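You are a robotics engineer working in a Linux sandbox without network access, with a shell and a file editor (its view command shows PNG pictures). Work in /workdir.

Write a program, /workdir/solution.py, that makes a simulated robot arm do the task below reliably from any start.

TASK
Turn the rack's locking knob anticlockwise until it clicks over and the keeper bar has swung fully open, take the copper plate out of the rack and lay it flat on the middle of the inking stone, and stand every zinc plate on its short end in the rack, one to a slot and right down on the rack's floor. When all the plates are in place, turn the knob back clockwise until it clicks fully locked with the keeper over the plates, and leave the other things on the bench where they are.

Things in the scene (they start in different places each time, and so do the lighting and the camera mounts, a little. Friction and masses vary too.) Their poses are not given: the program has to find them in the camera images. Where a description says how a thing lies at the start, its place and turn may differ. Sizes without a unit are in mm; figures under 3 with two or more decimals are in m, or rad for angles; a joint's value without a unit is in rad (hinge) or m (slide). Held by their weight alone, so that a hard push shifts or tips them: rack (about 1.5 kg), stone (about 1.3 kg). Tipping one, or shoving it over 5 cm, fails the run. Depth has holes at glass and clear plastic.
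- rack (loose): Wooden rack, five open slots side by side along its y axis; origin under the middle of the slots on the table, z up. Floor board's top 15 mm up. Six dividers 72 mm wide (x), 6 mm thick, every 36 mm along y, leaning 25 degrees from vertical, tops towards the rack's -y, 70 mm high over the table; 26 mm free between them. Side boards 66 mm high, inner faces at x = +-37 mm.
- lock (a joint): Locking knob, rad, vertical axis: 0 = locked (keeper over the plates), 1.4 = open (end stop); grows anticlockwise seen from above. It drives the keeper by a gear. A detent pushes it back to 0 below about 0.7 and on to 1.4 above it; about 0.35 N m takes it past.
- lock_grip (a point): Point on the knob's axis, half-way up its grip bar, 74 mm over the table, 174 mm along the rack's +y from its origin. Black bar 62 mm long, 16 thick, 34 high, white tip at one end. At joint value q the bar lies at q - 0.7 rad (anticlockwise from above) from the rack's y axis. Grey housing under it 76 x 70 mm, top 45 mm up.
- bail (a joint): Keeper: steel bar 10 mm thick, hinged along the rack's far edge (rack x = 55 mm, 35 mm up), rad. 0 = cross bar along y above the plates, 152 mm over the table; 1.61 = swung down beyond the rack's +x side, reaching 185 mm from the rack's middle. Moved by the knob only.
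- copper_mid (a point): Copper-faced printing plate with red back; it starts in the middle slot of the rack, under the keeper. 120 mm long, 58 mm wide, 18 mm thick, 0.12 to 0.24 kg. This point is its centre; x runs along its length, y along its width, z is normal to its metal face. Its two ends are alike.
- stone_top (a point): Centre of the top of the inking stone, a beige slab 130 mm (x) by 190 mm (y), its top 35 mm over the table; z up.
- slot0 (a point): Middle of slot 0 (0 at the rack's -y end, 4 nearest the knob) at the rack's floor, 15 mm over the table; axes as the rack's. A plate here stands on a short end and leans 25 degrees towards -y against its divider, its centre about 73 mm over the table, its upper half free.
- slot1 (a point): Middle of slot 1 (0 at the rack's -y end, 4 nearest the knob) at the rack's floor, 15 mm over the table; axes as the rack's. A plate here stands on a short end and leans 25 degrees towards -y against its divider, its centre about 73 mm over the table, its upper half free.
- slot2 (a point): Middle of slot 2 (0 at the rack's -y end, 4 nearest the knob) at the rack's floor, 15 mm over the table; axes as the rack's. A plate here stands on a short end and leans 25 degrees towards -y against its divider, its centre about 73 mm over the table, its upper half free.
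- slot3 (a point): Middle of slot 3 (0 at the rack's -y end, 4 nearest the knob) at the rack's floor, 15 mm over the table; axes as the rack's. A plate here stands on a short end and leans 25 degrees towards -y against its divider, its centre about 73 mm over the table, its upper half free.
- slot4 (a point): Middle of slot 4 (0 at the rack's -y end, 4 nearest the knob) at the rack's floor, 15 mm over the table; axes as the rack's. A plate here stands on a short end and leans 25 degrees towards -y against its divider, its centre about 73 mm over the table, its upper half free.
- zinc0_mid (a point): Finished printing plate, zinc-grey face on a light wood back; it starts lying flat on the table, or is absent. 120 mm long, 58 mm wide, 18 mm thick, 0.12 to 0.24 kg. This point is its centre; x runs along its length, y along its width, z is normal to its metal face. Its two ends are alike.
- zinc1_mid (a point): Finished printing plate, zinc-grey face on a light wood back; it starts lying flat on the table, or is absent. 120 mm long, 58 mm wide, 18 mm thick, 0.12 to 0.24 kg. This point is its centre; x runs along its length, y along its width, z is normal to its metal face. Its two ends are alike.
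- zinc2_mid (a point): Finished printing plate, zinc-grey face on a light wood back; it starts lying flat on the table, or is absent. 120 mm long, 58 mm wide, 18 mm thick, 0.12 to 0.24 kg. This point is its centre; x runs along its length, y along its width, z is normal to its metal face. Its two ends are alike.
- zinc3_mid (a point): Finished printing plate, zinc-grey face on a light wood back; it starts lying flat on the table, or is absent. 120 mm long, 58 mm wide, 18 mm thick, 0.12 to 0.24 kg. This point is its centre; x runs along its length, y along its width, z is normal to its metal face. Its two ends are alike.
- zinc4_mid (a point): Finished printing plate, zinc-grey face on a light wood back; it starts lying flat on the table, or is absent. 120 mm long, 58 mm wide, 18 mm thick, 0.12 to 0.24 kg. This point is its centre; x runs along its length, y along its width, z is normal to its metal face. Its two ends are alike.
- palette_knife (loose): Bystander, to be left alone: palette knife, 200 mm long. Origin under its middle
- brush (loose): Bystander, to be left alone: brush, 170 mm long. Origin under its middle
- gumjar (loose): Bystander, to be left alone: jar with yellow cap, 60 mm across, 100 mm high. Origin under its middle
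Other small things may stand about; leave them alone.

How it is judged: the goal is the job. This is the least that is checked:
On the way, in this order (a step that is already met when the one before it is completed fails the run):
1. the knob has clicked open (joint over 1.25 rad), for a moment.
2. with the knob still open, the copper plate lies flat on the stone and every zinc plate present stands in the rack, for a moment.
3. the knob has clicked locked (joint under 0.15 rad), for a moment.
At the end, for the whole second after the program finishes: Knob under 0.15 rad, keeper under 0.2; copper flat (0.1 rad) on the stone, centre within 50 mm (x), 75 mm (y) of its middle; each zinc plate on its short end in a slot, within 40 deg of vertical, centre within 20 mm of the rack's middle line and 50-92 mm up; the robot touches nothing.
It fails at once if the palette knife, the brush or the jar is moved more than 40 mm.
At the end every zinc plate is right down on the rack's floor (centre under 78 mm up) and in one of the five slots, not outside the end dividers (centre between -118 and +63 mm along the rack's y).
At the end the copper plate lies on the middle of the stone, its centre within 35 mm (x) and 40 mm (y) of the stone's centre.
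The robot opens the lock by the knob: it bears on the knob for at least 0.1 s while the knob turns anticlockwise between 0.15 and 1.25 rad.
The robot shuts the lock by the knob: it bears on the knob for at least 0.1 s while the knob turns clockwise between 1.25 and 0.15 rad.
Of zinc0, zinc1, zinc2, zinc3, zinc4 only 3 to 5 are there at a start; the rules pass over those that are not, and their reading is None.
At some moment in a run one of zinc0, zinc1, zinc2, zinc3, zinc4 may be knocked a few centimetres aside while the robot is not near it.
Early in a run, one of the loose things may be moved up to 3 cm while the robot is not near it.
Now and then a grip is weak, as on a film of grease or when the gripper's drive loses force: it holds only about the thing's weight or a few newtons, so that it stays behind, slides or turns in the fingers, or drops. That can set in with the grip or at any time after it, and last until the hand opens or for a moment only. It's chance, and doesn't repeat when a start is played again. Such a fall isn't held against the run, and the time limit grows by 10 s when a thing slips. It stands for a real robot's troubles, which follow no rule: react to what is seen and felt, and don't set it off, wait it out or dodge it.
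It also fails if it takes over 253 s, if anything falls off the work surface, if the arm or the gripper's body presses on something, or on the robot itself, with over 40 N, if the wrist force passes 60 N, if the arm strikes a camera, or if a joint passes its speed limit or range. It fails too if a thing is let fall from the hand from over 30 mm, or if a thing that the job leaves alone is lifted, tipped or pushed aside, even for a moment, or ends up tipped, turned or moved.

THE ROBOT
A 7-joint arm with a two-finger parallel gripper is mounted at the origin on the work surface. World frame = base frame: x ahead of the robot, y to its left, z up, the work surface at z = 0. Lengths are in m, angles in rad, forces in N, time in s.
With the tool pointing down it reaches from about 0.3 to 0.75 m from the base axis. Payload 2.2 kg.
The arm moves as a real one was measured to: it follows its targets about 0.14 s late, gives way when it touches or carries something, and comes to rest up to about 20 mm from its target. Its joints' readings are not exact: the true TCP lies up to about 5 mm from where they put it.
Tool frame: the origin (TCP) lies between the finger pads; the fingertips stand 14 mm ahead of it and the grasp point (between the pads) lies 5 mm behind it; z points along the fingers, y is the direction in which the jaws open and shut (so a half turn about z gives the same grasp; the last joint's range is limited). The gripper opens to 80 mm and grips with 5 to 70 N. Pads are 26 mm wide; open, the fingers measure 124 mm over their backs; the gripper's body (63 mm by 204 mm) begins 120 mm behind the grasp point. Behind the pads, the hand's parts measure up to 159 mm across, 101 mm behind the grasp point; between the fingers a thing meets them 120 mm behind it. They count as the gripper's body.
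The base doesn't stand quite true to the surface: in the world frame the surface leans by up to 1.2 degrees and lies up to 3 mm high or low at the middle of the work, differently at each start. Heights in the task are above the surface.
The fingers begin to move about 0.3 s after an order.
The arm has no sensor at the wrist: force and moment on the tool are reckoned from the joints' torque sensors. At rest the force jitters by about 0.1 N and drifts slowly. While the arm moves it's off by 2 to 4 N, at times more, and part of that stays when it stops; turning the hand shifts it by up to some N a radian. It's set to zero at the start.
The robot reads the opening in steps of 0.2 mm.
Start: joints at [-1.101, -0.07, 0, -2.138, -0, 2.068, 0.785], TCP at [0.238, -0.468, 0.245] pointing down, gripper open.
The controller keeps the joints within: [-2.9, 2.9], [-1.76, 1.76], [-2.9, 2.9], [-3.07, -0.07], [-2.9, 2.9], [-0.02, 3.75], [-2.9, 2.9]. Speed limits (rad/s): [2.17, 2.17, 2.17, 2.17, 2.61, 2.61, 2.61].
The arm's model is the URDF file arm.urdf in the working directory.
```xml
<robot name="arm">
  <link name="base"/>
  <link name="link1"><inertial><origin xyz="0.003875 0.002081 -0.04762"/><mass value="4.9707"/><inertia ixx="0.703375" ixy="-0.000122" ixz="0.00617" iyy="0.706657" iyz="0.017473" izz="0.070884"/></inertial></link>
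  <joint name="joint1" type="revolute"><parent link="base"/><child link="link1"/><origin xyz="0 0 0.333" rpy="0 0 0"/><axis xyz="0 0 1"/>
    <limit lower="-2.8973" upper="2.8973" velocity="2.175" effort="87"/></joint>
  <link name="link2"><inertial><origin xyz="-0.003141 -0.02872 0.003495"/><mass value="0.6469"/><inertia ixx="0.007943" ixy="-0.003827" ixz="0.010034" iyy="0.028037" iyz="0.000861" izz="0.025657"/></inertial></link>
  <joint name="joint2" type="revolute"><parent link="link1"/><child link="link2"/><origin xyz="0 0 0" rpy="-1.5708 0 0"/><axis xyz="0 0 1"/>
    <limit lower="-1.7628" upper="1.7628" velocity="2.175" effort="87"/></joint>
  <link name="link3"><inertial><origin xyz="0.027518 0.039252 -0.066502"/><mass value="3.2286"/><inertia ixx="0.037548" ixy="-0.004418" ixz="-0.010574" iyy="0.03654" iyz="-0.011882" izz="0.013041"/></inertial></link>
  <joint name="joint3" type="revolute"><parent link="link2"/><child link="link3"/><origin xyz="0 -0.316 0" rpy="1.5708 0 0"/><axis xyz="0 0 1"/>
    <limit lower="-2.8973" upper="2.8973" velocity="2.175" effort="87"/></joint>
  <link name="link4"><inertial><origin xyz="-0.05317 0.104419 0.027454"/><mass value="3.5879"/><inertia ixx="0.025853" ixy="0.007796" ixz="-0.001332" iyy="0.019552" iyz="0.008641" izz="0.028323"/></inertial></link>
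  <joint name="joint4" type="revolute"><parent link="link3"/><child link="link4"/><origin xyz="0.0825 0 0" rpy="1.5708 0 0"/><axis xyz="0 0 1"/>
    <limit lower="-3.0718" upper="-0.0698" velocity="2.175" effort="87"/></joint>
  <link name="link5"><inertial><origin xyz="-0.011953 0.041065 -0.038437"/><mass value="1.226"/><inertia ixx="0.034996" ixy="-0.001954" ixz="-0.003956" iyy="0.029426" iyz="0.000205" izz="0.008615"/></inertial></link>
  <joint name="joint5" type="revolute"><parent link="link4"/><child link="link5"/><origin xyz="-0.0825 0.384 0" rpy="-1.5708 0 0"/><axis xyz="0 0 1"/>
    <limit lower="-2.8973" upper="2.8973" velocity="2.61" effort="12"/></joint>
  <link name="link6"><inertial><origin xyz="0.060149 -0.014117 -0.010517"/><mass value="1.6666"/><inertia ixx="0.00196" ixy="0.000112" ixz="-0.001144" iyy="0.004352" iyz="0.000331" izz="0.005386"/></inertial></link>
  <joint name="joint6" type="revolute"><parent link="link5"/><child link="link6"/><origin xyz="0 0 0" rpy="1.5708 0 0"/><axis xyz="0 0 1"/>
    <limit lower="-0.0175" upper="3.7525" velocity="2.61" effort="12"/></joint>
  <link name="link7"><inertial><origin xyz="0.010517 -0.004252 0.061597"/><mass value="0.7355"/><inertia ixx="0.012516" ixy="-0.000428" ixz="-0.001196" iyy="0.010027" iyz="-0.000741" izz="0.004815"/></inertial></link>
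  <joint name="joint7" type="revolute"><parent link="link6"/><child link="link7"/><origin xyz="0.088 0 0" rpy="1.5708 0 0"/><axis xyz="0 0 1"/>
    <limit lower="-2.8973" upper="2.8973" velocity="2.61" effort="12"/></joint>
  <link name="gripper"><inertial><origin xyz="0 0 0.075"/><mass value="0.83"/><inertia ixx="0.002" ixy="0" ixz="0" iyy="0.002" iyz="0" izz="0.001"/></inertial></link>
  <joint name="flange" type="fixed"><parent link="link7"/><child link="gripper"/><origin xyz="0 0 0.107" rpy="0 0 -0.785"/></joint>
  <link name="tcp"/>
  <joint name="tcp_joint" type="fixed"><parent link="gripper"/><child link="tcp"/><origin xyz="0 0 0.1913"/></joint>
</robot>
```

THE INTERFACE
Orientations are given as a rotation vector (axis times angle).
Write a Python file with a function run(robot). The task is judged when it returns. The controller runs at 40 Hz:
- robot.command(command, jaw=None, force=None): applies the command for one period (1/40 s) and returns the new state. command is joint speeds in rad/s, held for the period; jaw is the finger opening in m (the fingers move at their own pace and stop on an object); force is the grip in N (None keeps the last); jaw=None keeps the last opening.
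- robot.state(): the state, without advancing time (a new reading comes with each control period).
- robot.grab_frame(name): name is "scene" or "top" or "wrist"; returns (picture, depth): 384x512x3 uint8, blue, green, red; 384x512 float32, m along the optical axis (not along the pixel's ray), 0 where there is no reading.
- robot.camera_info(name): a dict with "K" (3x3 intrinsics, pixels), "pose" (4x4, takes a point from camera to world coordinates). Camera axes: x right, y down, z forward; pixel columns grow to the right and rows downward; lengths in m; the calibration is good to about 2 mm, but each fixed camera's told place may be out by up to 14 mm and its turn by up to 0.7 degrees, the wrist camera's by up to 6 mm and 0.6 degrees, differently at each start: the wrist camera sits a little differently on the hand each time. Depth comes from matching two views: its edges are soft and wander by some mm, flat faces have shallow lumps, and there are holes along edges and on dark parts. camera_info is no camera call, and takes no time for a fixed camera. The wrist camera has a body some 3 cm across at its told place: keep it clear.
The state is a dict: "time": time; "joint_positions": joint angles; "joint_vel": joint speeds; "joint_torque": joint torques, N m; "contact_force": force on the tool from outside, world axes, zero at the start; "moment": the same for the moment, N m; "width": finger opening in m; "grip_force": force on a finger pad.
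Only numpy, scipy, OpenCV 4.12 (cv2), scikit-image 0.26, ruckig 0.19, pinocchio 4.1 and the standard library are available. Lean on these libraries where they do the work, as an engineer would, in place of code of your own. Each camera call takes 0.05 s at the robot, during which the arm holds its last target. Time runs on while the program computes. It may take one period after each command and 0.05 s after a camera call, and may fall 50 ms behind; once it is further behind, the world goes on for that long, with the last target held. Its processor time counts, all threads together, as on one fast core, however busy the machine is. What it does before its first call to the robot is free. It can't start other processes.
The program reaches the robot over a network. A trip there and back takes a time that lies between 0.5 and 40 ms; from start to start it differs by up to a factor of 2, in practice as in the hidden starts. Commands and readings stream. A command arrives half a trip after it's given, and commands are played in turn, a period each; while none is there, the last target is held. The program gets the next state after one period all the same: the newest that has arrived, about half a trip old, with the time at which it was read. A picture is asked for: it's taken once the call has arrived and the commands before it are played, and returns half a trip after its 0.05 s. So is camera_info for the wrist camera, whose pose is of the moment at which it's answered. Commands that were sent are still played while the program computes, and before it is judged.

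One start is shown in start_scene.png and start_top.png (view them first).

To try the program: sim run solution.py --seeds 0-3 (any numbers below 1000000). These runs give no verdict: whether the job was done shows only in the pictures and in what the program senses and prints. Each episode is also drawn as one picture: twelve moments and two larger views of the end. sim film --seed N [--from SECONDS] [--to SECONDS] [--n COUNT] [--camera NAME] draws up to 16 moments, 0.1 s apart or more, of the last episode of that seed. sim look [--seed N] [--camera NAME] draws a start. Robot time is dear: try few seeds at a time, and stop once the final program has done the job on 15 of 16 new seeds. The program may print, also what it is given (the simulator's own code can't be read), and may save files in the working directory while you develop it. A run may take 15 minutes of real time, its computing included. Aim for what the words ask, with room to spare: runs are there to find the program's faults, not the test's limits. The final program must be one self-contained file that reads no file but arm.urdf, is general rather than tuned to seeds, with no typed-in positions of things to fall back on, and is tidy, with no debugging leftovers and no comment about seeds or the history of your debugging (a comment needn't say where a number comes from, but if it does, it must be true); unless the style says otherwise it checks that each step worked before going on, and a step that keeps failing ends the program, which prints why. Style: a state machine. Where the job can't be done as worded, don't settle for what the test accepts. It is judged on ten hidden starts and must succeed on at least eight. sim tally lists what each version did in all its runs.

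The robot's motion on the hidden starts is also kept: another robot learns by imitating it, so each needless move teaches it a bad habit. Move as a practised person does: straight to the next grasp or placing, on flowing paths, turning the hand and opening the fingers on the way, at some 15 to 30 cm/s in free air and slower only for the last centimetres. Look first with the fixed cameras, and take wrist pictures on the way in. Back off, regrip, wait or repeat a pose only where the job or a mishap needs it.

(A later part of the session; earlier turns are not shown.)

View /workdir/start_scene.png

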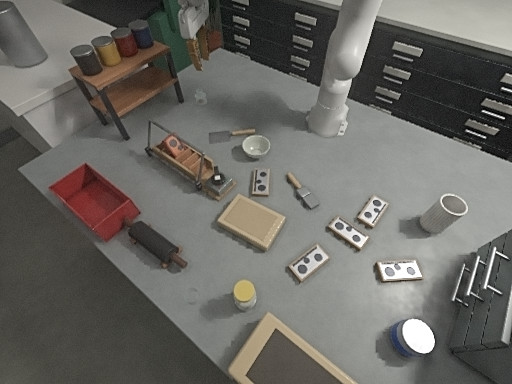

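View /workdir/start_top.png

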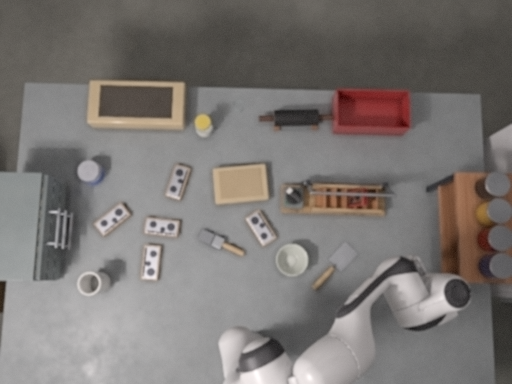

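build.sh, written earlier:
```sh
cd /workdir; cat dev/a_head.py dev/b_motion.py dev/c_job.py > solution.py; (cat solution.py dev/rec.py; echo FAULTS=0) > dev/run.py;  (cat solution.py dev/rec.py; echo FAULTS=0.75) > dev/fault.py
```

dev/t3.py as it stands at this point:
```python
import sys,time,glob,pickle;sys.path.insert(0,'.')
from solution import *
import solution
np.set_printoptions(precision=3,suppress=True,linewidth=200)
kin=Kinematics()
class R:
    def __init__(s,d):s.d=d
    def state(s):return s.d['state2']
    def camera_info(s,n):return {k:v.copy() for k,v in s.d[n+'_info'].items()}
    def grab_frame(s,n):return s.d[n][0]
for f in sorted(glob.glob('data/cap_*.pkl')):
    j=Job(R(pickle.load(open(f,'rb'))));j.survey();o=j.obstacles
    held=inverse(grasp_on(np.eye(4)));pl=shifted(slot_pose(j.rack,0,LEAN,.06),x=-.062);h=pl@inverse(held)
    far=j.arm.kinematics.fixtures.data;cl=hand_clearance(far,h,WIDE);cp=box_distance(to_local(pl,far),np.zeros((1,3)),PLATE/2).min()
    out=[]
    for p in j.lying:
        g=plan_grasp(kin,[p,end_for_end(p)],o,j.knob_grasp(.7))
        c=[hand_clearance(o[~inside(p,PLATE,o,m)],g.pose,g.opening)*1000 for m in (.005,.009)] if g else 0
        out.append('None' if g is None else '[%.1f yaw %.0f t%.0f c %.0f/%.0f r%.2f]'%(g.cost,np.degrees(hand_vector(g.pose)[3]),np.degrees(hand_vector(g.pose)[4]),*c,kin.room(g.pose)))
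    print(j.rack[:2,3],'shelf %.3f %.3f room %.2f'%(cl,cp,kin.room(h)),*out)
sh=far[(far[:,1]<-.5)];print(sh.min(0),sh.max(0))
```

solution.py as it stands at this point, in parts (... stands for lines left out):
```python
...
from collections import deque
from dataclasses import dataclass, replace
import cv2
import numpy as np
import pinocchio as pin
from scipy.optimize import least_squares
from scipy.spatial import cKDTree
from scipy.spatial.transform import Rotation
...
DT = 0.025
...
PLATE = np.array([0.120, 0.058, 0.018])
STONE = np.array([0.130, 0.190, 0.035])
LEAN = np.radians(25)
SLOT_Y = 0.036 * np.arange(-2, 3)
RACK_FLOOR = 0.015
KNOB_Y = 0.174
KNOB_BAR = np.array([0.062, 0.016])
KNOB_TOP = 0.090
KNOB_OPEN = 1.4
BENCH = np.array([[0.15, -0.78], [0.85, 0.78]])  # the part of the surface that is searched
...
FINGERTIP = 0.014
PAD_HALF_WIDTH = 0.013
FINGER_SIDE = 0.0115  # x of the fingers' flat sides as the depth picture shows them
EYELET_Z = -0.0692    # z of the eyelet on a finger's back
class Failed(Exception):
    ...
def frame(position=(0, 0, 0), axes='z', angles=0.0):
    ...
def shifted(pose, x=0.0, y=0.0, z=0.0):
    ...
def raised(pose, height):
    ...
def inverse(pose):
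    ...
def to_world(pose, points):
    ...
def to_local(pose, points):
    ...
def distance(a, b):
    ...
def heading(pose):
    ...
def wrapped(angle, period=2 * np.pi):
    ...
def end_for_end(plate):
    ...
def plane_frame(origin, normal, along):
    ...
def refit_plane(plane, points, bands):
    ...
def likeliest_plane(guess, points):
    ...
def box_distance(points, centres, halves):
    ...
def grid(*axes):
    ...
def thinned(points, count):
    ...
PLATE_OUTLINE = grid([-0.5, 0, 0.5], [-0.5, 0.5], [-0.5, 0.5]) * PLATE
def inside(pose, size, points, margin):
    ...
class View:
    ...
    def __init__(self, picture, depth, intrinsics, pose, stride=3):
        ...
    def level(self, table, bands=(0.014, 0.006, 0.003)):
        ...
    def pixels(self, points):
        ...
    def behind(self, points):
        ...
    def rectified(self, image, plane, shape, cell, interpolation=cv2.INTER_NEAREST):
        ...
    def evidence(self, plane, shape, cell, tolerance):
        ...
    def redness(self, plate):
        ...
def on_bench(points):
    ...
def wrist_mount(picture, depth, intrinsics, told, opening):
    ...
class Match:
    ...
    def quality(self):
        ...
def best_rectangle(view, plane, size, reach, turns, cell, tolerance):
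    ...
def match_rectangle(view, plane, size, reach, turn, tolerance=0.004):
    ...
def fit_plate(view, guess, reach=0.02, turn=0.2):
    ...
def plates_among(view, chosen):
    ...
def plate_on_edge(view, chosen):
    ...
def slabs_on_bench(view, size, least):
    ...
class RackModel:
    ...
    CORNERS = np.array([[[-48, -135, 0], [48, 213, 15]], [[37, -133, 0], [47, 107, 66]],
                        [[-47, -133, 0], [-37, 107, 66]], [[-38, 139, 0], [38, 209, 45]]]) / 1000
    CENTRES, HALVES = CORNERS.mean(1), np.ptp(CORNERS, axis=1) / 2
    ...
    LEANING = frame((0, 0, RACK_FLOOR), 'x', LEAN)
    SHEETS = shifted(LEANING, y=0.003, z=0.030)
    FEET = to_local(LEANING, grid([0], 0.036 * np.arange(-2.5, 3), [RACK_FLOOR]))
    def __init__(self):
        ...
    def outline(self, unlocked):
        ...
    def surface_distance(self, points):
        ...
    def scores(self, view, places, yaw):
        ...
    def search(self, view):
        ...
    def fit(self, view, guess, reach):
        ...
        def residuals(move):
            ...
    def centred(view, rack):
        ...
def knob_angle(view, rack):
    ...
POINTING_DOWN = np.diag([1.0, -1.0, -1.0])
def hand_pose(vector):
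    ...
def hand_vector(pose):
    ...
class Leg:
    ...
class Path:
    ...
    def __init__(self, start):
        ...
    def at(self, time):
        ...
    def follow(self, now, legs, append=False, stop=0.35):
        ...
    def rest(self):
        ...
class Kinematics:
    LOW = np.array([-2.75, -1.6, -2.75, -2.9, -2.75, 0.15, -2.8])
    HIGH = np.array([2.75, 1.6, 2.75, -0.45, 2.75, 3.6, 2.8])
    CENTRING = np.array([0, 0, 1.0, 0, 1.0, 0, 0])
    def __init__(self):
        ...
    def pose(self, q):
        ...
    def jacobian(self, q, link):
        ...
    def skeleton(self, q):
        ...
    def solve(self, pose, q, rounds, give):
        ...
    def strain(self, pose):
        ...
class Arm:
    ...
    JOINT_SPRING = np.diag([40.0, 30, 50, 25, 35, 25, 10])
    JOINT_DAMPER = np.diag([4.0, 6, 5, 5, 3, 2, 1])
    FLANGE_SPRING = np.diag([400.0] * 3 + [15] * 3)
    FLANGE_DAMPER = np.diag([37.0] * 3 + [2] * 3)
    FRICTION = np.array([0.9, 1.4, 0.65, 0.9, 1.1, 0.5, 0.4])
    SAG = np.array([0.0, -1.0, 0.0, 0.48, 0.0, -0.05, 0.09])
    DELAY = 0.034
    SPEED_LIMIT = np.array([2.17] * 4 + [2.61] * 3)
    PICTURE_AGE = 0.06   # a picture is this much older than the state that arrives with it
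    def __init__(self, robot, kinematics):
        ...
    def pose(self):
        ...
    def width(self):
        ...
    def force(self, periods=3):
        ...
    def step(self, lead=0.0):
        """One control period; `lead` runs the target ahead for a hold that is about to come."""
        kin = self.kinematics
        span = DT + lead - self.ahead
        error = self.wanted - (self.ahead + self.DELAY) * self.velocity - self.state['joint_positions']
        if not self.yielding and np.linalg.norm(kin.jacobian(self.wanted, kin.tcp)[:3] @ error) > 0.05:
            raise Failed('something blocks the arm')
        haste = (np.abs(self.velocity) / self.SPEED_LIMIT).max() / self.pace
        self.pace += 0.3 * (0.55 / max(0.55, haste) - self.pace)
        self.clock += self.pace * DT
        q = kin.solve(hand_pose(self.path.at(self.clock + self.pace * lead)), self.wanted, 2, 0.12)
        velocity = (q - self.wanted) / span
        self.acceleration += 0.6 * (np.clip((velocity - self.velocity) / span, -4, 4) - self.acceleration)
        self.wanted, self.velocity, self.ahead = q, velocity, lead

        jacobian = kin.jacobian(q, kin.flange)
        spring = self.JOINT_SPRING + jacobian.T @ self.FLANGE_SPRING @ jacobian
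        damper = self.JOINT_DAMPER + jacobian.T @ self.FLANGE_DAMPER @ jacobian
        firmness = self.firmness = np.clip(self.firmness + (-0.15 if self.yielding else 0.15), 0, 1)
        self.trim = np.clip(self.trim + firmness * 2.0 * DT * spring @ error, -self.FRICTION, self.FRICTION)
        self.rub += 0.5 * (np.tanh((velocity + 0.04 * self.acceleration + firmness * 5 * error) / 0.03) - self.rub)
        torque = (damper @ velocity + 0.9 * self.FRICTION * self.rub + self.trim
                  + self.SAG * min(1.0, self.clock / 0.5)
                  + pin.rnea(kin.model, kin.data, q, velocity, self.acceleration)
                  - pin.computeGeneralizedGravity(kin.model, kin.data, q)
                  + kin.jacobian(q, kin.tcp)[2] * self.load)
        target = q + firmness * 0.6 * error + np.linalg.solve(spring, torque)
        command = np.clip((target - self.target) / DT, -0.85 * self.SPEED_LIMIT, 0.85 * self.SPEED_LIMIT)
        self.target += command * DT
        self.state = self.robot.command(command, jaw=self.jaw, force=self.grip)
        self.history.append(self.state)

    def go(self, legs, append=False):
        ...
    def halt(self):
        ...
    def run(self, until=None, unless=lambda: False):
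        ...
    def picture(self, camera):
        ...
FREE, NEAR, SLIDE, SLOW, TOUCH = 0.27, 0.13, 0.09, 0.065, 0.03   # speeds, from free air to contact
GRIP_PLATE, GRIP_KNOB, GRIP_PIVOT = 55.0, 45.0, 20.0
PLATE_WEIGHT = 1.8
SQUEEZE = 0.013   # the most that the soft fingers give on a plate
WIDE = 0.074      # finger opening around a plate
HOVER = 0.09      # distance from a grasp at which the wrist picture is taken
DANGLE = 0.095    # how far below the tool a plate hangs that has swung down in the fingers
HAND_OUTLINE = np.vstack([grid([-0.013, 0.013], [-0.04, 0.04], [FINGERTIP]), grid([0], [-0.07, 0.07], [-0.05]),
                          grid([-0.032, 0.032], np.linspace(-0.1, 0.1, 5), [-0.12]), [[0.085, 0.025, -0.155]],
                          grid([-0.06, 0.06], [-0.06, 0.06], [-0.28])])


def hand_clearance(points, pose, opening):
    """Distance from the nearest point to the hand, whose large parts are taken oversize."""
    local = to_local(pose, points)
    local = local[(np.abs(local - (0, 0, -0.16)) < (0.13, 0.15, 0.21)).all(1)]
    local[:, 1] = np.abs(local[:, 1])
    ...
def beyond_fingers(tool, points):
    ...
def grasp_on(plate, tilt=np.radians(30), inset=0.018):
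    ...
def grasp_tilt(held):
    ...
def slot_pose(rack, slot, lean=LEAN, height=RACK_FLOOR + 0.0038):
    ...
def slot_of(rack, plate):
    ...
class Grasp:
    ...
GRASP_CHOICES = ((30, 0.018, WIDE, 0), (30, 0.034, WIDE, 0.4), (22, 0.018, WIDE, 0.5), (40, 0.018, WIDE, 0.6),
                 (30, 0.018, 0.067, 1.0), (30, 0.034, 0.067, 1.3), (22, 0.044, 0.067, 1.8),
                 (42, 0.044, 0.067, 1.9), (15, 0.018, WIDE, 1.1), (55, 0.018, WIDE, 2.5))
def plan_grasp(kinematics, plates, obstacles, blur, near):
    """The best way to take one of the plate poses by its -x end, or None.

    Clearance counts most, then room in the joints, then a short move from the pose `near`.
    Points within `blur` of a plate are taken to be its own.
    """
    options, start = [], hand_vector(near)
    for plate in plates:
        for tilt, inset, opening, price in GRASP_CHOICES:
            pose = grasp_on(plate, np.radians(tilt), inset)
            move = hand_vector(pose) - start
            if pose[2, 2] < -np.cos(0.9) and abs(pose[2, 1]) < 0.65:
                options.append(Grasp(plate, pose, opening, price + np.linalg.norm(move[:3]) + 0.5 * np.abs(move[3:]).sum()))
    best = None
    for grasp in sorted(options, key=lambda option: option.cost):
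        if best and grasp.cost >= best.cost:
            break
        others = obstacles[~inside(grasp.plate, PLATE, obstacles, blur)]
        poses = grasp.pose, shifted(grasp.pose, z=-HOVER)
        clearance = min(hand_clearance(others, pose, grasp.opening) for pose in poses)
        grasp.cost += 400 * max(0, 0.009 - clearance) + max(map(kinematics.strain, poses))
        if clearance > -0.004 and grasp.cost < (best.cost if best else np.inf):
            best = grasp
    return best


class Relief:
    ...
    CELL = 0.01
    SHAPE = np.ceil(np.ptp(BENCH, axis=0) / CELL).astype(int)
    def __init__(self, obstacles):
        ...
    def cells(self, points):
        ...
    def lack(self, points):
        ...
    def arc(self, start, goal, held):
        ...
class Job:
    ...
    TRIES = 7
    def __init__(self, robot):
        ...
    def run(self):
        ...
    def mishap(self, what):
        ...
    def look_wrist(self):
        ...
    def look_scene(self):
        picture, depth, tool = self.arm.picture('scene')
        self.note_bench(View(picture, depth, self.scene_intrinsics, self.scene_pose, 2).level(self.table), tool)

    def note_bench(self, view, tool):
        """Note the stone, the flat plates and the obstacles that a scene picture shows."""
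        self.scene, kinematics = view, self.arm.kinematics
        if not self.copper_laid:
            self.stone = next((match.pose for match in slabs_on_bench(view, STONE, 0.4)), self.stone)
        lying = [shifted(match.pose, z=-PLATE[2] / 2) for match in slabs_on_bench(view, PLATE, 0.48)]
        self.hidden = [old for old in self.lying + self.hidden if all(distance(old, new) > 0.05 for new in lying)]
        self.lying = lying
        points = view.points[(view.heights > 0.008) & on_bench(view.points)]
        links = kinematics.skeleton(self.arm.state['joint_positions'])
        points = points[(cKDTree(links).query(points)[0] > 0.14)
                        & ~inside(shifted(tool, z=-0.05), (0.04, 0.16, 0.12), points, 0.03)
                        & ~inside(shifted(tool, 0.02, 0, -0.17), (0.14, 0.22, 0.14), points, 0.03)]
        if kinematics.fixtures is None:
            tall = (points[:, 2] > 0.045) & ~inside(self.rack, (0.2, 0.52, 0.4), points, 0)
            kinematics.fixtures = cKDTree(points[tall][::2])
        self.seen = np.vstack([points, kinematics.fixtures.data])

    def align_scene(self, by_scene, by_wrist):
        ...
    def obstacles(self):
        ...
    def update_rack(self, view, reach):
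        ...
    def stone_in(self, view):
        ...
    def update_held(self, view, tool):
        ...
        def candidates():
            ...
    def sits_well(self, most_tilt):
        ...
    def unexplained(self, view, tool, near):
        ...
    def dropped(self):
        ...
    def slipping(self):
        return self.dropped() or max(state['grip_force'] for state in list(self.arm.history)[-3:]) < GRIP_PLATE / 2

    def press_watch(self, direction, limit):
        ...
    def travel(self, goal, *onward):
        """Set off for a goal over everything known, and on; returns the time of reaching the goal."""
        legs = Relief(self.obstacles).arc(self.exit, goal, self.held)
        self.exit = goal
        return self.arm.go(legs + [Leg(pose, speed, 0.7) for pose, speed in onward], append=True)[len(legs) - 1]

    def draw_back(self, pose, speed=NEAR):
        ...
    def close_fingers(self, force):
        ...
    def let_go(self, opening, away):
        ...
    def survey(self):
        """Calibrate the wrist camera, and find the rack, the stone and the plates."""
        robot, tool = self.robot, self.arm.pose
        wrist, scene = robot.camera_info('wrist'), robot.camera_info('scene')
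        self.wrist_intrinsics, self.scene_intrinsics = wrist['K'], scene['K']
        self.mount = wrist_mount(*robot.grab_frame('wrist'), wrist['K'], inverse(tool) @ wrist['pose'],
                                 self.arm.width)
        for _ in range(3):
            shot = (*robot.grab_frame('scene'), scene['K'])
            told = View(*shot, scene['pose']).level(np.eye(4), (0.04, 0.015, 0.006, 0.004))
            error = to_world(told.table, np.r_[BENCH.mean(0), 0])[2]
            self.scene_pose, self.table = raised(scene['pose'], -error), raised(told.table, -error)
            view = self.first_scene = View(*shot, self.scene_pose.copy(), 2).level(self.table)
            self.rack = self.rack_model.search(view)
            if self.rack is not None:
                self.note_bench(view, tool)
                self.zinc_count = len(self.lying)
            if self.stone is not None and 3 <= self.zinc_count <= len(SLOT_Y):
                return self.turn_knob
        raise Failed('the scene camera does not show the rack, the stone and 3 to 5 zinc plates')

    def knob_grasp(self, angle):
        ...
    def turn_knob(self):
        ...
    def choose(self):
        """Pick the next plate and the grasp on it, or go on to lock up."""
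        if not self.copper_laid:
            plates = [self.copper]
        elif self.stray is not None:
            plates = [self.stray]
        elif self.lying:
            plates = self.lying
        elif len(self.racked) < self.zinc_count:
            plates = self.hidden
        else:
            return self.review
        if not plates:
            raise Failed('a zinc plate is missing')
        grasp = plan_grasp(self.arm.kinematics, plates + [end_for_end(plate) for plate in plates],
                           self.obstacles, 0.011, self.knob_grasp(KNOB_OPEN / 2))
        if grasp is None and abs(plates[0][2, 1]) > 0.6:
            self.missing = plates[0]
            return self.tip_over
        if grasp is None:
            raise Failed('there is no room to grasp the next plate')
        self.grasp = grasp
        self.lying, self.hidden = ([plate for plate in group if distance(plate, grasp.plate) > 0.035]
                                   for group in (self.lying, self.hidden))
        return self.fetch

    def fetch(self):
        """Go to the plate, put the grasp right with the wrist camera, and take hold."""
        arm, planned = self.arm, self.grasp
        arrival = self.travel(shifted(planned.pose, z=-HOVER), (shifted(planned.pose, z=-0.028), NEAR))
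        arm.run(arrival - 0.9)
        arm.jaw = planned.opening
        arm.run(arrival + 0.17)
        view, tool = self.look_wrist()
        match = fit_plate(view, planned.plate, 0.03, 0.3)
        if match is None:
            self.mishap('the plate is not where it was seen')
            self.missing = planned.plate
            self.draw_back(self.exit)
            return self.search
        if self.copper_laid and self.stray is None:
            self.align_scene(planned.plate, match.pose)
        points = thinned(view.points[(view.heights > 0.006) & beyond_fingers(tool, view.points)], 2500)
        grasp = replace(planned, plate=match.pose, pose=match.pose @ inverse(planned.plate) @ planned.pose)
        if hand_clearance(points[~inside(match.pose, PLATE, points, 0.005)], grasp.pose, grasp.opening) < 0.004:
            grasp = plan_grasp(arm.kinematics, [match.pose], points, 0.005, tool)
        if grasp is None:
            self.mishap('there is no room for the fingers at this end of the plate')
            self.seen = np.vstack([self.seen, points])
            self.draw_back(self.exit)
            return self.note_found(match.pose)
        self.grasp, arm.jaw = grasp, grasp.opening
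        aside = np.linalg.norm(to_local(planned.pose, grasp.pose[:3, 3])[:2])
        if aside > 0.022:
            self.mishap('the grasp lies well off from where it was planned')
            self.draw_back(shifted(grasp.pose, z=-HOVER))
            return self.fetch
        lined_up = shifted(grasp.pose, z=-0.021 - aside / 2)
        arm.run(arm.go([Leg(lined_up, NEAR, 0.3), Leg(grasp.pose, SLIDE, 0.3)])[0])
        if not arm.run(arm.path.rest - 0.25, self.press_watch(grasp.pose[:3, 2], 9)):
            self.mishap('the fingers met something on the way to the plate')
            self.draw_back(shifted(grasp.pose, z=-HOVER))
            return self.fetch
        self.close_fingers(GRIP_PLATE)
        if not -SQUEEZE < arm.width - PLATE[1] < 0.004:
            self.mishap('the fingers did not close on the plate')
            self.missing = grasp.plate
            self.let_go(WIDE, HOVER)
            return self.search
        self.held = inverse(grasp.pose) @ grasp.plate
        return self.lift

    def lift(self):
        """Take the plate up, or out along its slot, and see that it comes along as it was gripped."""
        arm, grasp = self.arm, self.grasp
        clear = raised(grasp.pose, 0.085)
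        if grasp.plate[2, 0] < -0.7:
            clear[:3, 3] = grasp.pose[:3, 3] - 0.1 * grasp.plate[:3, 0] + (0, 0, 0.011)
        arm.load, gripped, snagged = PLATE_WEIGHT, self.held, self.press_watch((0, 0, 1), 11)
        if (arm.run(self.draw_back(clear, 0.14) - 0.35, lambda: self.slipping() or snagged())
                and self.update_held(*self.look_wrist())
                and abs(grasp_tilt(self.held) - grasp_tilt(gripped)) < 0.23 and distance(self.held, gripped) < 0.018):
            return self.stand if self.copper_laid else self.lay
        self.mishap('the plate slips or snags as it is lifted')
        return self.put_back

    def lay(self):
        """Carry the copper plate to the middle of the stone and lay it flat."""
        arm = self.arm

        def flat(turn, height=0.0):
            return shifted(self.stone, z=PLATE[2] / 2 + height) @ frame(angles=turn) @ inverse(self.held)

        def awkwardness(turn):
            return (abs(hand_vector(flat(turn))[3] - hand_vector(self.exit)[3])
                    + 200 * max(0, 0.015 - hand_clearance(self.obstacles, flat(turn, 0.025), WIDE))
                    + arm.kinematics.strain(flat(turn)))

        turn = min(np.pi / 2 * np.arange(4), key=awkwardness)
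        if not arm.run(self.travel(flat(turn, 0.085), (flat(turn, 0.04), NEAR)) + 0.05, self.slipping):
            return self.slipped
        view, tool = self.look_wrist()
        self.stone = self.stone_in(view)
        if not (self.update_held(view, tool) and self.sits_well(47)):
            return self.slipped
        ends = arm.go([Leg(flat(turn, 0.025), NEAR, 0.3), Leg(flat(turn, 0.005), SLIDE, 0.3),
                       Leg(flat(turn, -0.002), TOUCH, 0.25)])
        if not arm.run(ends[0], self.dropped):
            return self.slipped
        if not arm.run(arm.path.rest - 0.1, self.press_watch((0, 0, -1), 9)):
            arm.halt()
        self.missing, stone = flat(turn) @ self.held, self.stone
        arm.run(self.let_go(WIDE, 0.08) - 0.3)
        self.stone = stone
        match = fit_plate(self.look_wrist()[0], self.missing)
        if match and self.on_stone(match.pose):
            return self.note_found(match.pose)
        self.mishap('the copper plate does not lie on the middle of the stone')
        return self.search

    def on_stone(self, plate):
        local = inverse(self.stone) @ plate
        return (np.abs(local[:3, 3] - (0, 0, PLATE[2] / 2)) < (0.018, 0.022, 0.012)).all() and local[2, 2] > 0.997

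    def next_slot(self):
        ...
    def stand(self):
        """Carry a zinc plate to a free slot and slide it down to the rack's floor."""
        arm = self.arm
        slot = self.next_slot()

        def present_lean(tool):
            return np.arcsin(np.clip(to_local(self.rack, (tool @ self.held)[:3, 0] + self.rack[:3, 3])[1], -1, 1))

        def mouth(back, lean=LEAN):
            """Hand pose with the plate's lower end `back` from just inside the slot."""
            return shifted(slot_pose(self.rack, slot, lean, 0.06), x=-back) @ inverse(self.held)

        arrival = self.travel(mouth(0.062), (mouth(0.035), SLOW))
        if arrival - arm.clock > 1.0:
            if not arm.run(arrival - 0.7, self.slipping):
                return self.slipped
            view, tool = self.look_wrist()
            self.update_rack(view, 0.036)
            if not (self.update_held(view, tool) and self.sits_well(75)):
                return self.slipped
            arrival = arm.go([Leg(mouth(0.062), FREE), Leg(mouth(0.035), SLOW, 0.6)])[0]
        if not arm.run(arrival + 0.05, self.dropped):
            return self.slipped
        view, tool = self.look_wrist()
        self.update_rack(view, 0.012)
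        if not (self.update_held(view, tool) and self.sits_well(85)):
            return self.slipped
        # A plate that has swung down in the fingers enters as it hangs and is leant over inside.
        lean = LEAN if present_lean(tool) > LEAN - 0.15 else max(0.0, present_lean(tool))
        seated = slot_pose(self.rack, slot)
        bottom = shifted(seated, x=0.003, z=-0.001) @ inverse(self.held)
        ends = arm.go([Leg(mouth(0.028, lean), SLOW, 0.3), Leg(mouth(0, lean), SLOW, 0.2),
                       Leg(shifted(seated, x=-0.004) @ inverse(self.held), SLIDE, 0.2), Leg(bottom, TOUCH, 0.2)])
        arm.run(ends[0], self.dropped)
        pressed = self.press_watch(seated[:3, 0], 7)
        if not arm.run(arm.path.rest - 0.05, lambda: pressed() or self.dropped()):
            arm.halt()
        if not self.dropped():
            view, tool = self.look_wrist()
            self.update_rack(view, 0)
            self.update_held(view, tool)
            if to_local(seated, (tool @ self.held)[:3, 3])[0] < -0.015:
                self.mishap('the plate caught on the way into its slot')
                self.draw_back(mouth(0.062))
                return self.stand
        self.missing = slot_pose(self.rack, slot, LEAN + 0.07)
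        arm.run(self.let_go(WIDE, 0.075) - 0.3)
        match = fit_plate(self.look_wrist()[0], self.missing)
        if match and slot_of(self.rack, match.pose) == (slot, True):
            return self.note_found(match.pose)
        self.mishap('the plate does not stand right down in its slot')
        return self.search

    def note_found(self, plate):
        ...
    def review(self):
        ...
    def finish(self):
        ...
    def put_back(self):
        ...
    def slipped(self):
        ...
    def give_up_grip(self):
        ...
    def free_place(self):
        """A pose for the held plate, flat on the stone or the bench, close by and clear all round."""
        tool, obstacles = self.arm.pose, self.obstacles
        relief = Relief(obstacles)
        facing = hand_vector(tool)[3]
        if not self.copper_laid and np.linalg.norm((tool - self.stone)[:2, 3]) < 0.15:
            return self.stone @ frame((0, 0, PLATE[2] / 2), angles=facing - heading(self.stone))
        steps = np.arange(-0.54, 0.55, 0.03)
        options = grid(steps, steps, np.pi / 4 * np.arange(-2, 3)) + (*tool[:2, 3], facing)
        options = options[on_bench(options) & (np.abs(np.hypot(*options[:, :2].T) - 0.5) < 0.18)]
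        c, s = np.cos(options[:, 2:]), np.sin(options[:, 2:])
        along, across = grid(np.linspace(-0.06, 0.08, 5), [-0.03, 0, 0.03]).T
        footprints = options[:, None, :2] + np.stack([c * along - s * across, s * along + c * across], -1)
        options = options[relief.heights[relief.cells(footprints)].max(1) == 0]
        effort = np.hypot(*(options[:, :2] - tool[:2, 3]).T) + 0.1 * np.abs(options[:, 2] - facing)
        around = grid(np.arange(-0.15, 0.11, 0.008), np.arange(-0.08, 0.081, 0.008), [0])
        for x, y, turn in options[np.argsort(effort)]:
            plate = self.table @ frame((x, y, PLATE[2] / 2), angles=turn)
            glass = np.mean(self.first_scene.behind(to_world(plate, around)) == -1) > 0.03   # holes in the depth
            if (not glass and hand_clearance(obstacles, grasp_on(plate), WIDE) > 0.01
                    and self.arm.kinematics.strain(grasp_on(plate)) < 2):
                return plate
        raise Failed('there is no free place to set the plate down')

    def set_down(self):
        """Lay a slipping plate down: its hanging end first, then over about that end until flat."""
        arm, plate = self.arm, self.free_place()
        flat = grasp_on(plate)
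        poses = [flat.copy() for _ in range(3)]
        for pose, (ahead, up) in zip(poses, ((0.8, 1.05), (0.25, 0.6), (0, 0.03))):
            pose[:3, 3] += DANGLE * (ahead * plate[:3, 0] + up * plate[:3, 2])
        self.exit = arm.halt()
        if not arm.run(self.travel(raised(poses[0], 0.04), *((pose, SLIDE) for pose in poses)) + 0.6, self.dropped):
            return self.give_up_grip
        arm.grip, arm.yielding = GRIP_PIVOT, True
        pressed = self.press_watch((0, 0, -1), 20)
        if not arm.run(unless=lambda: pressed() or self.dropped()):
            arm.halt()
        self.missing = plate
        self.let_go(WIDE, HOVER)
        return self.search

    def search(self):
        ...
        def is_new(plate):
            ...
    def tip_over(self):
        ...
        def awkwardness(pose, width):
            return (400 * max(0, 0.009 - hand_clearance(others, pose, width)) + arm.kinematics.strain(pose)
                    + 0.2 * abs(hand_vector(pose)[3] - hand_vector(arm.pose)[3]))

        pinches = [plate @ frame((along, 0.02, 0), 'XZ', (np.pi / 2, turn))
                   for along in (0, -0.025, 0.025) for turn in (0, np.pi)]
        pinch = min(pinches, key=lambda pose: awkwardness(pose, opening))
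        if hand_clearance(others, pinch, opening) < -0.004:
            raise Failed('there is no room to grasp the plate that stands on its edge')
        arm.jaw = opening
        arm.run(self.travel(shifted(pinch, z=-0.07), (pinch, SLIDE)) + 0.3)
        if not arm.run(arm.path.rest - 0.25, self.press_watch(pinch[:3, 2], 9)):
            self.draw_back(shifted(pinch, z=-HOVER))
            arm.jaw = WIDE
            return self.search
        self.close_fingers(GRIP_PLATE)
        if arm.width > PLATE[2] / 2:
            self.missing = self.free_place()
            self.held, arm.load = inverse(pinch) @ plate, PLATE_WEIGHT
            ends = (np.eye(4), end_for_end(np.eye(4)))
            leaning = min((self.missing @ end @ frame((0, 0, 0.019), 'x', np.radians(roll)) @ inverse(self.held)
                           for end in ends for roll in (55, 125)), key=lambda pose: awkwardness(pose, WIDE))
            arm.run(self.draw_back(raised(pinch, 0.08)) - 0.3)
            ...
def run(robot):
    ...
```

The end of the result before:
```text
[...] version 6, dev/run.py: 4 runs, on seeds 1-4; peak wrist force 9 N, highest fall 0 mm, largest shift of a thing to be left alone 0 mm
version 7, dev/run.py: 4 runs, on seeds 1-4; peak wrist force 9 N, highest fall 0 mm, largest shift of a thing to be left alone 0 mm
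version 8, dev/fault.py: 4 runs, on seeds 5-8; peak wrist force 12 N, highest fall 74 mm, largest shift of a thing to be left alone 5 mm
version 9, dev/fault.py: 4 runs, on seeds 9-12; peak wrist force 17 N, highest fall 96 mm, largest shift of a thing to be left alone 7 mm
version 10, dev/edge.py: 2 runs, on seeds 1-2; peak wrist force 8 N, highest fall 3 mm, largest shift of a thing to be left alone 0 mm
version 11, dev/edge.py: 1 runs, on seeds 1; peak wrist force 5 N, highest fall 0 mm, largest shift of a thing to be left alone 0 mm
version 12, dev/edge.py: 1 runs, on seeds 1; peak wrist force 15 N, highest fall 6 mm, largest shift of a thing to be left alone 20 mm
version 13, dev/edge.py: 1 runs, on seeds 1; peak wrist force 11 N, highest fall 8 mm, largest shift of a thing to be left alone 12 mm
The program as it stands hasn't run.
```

```bash
cd /workdir && python - <<'EOF'
def sub(f, pairs):
    s=open(f).read()
    for a,b in pairs:
        assert s.count(a)==1,(a,s.count(a))
        s=s.replace(a,b)
    open(f,'w').write(s)
sub('dev/b_motion.py',[("""        self.rub += 0.5 * (np.tanh((velocity + 0.04 * self.acceleration + firmness * 5 * error) / 0.03) - self.rub)
""","""        urge = velocity + 0.04 * self.acceleration + firmness * 5 * error
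        self.rub += 0.5 * (np.tanh(urge / 0.03) - self.rub)
""")])
sub('dev/c_job.py',[
("""HAND_OUTLINE = np.vstack([grid([-0.013, 0.013], [-0.04, 0.04], [FINGERTIP]), grid([0], [-0.07, 0.07], [-0.05]),
                          grid([-0.032, 0.032], np.linspace(-0.1, 0.1, 5), [-0.12]), [[0.085, 0.025, -0.155]],
                          grid([-0.06, 0.06], [-0.06, 0.06], [-0.28])])
""","""HAND_OUTLINE = np.vstack([grid([-0.013, 0.013], [-0.04, 0.04], [FINGERTIP]),           # fingertips
                          grid([0], [-0.07, 0.07], [-0.05]),                           # fingers' backs
                          grid([-0.032, 0.032], np.linspace(-0.1, 0.1, 5), [-0.12]),   # body
                          [[0.085, 0.025, -0.155]],                                    # camera
                          grid([-0.06, 0.06], [-0.06, 0.06], [-0.28])])                # wrist
"""),
("""                options.append(Grasp(plate, pose, opening, price + np.linalg.norm(move[:3]) + 0.5 * np.abs(move[3:]).sum()))
""","""                effort = np.linalg.norm(move[:3]) + 0.5 * np.abs(move[3:]).sum()
                options.append(Grasp(plate, pose, opening, price + effort))
"""),
("""        self.note_bench(View(picture, depth, self.scene_intrinsics, self.scene_pose, 2).level(self.table), tool)
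""","""        view = View(picture, depth, self.scene_intrinsics, self.scene_pose, 2)
        self.note_bench(view.level(self.table), tool)
"""),
("""        self.hidden = [old for old in self.lying + self.hidden if all(distance(old, new) > 0.05 for new in lying)]
""","""        self.hidden = [old for old in self.lying + self.hidden
                       if all(distance(old, new) > 0.05 for new in lying)]
"""),
("""        return self.dropped() or max(state['grip_force'] for state in list(self.arm.history)[-3:]) < GRIP_PLATE / 2
""","""        grip = max(state['grip_force'] for state in list(self.arm.history)[-3:])
        return self.dropped() or grip < GRIP_PLATE / 2
"""),
("""        return self.arm.go(legs + [Leg(pose, speed, 0.7) for pose, speed in onward], append=True)[len(legs) - 1]
""","""        ends = self.arm.go(legs + [Leg(pose, speed, 0.7) for pose, speed in onward], append=True)
        return ends[len(legs) - 1]
"""),
("""        if hand_clearance(points[~inside(match.pose, PLATE, points, 0.005)], grasp.pose, grasp.opening) < 0.004:
""","""        others = points[~inside(match.pose, PLATE, points, 0.005)]
        if hand_clearance(others, grasp.pose, grasp.opening) < 0.004:
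"""),
("""                and abs(grasp_tilt(self.held) - grasp_tilt(gripped)) < 0.23 and distance(self.held, gripped) < 0.018):
""","""                and abs(grasp_tilt(self.held) - grasp_tilt(gripped)) < 0.23
                and distance(self.held, gripped) < 0.018):
"""),
("""        return (np.abs(local[:3, 3] - (0, 0, PLATE[2] / 2)) < (0.018, 0.022, 0.012)).all() and local[2, 2] > 0.997
""","""        offset = np.abs(local[:3, 3] - (0, 0, PLATE[2] / 2))
        return (offset < (0.018, 0.022, 0.012)).all() and local[2, 2] > 0.997
"""),
("""            return np.arcsin(np.clip(to_local(self.rack, (tool @ self.held)[:3, 0] + self.rack[:3, 3])[1], -1, 1))
""","""            return np.arcsin(np.clip((inverse(self.rack) @ tool @ self.held)[1, 0], -1, 1))
"""),
("""                       Leg(shifted(seated, x=-0.004) @ inverse(self.held), SLIDE, 0.2), Leg(bottom, TOUCH, 0.2)])
""","""                       Leg(shifted(seated, x=-0.004) @ inverse(self.held), SLIDE, 0.2),
                       Leg(bottom, TOUCH, 0.2)])
"""),
("""            glass = np.mean(self.first_scene.behind(to_world(plate, around)) == -1) > 0.03   # holes in the depth
            if (not glass and""","""            holes = np.mean(self.first_scene.behind(to_world(plate, around)) == -1)   # glass leaves holes
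            if (holes <= 0.03 and"""),
("""        if not arm.run(self.travel(raised(poses[0], 0.04), *((pose, SLIDE) for pose in poses)) + 0.6, self.dropped):
""","""        arrival = self.travel(raised(poses[0], 0.04), *((pose, SLIDE) for pose in poses))
        if not arm.run(arrival + 0.6, self.dropped):
"""),
("""            leaning = min((self.missing @ end @ frame((0, 0, 0.019), 'x', np.radians(roll)) @ inverse(self.held)
                           for end in ends for roll in (55, 125)), key=lambda pose: awkwardness(pose, WIDE))
""","""            leans = [frame((0, 0, 0.019), 'x', np.radians(roll)) for roll in (55, 125)]
            leaning = min((self.missing @ end @ lean @ inverse(self.held) for end in ends for lean in leans),
                          key=lambda pose: awkwardness(pose, WIDE))
"""),
("""        if not self.copper_laid:
            self.stone = next(""","""        if not self.copper_laid and self.held is None:
            self.stone = next("""),
("""        self.missing, stone = flat(turn) @ self.held, self.stone
        arm.run(self.let_go(WIDE, 0.08) - 0.3)
        self.stone = stone
""","""        self.missing = flat(turn) @ self.held
        arm.run(self.let_go(WIDE, 0.08) - 0.3)
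"""),
("""            if self.rack is not None:
                self.note_bench(view, tool)
""","""            if self.rack is not None:
                self.arm.kinematics.fixtures = None
                self.note_bench(view, tool)
"""),
])
EOF
sh dev/build.sh; awk 'length>110' solution.py; python -m pyflakes solution.py 2>&1 | head; python -c "import solution"; cat dev/rec.py; sim run --help | head -30
```

```text


# ---- development recorder
import pickle as _p, time as _t, traceback as _tb
class _Rec:
    def __init__(s,r): s.r=r;s.log=[];s.frames=[];s.ev=[];s.job=None;s.fault=None;s.rng=np.random.default_rng();s.t=_t.process_time();s.cpu=[]
    def command(s,c,jaw=None,force=None):
        cpu=_t.process_time()-s.t
        a=s.job.arm;t=a.state['time'];hide=False
        if FAULTS:
            if s.job.held is not None and jaw==0 and s.fault is None:
                s.fault=(s.rng.choice(['drop','drop','drop','grease','blip']) if s.rng.random()<FAULTS and s.job.mishaps<2 else 'none',t+s.rng.uniform(*((1.2,3.8) if s.job.copper_laid else (.3,2.2))));s.said=False
            if jaw: s.fault=None
            if s.fault and s.fault[0]!='none' and t>s.fault[1]:
                k,t0=s.fault
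                if not s.said: print('   INJECT %s at %.1f'%(k,t));s.said=True
                if k=='drop' and t<t0+.25: jaw=.066
                if k=='blip' and t<t0+.05: jaw=.059
                if k in('weak','grease'): force=5
                hide=k=='grease'
        st=s.r.command(c,jaw=jaw,force=force)
        if hide and st['grip_force']>1: st=dict(st,grip_force=60.)
        s.log.append((st,np.array(c),a.wanted.copy(),a.velocity.copy(),a.trim.copy(),a.yielding,cpu));s.t=_t.process_time();return st
    def state(s): return s.r.state()
    def camera_info(s,n): return s.r.camera_info(n)
    def grab_frame(s,n): return s.r.grab_frame(n)
def run(robot):
    r=_Rec(robot);job=Job(r);r.job=job
    tag='%.4f'%robot.camera_info('top')['pose'][0,3]
    def ev(*a): r.ev.append((robot.state()['time'],)+a)
    init=View.__init__
    def vinit(s,*a,**k):
        init(s,*a,**k);r.frames.append(dict(t=robot.state()['time'],picture=s.picture,depth=s.depth,K=s.intrinsics,pose=s.pose,table=job.table,rack=job.rack,held=job.held,mount=job.mount,stone=job.stone))
    View.__init__=vinit
    def wrap(o,n,fmt):
        f=o[n] if isinstance(o,dict) else getattr(o,n)
        def g(*a,**k):
            x=f(*a,**k);ev(n,fmt(x,a));return x
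        o.__setitem__(n,g) if isinstance(o,dict) else setattr(o,n,g)
    mm=lambda v:np.round(np.asarray(v)*1000,1).tolist()
    G=globals()
    wrap(G,'fit_plate',lambda x,a:x and 'd=%s cover %.2f gaps %.2f spill %.2f rackframe %s nz %.1f'%(mm(to_local(a[1],x.pose[:3,3])),x.cover,x.gaps,x.spill,mm(to_local(job.rack,x.pose[:3,3])),np.degrees(np.arcsin(min(1,x.pose[2,2])))))
    wrap(G,'knob_angle',lambda x,a:x)
    wrap(G,'plan_grasp',lambda x,a:x and 'cost %.2f open %.3f vec %s'%(x.cost,x.opening,np.round(hand_vector(x.pose),3)))
    wrap(job.rack_model,'fit',lambda x,a:None if x is None else 'd=%s yaw %.3f'%(mm(to_local(a[1],x[:3,3])),heading(inverse(a[1])@x)))
    wrap(job,'update_held',lambda x,a:(x,mm(job.held[:3,3]),round(np.degrees(grasp_tilt(job.held)),1)))
    wrap(job,'mishap',lambda x,a:a[0])
    state=job.survey;seq=[]
    try:
        while state:
            ev('STATE',state.__name__);seq.append('%s@%.0f'%(state.__name__,robot.state()['time']));state=state()
    except Failed as w: print('Stopped:',w)
    except Exception: print(_tb.format_exc())
    print(tag,'zinc',job.zinc_count,'racked',sorted(job.racked),' '.join(seq))
    shots={n:robot.grab_frame(n)[0] for n in ('scene','top')}
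    for f in r.frames: f['picture']=cv2.imencode('.jpg',f['picture'])[1];f['depth']=cv2.imencode('.png',(f['depth']*1e4).astype(np.uint16))[1]
    _p.dump(dict(log=r.log,frames=r.frames,ev=r.ev,end=shots),open('data/run_%s.pkl'%tag,'wb'))
usage: sim run [-h] [--seeds SEEDS] [--film] program

positional arguments:
  program

options:
  -h, --help     show this help message and exit
  --seeds SEEDS
  --film
```

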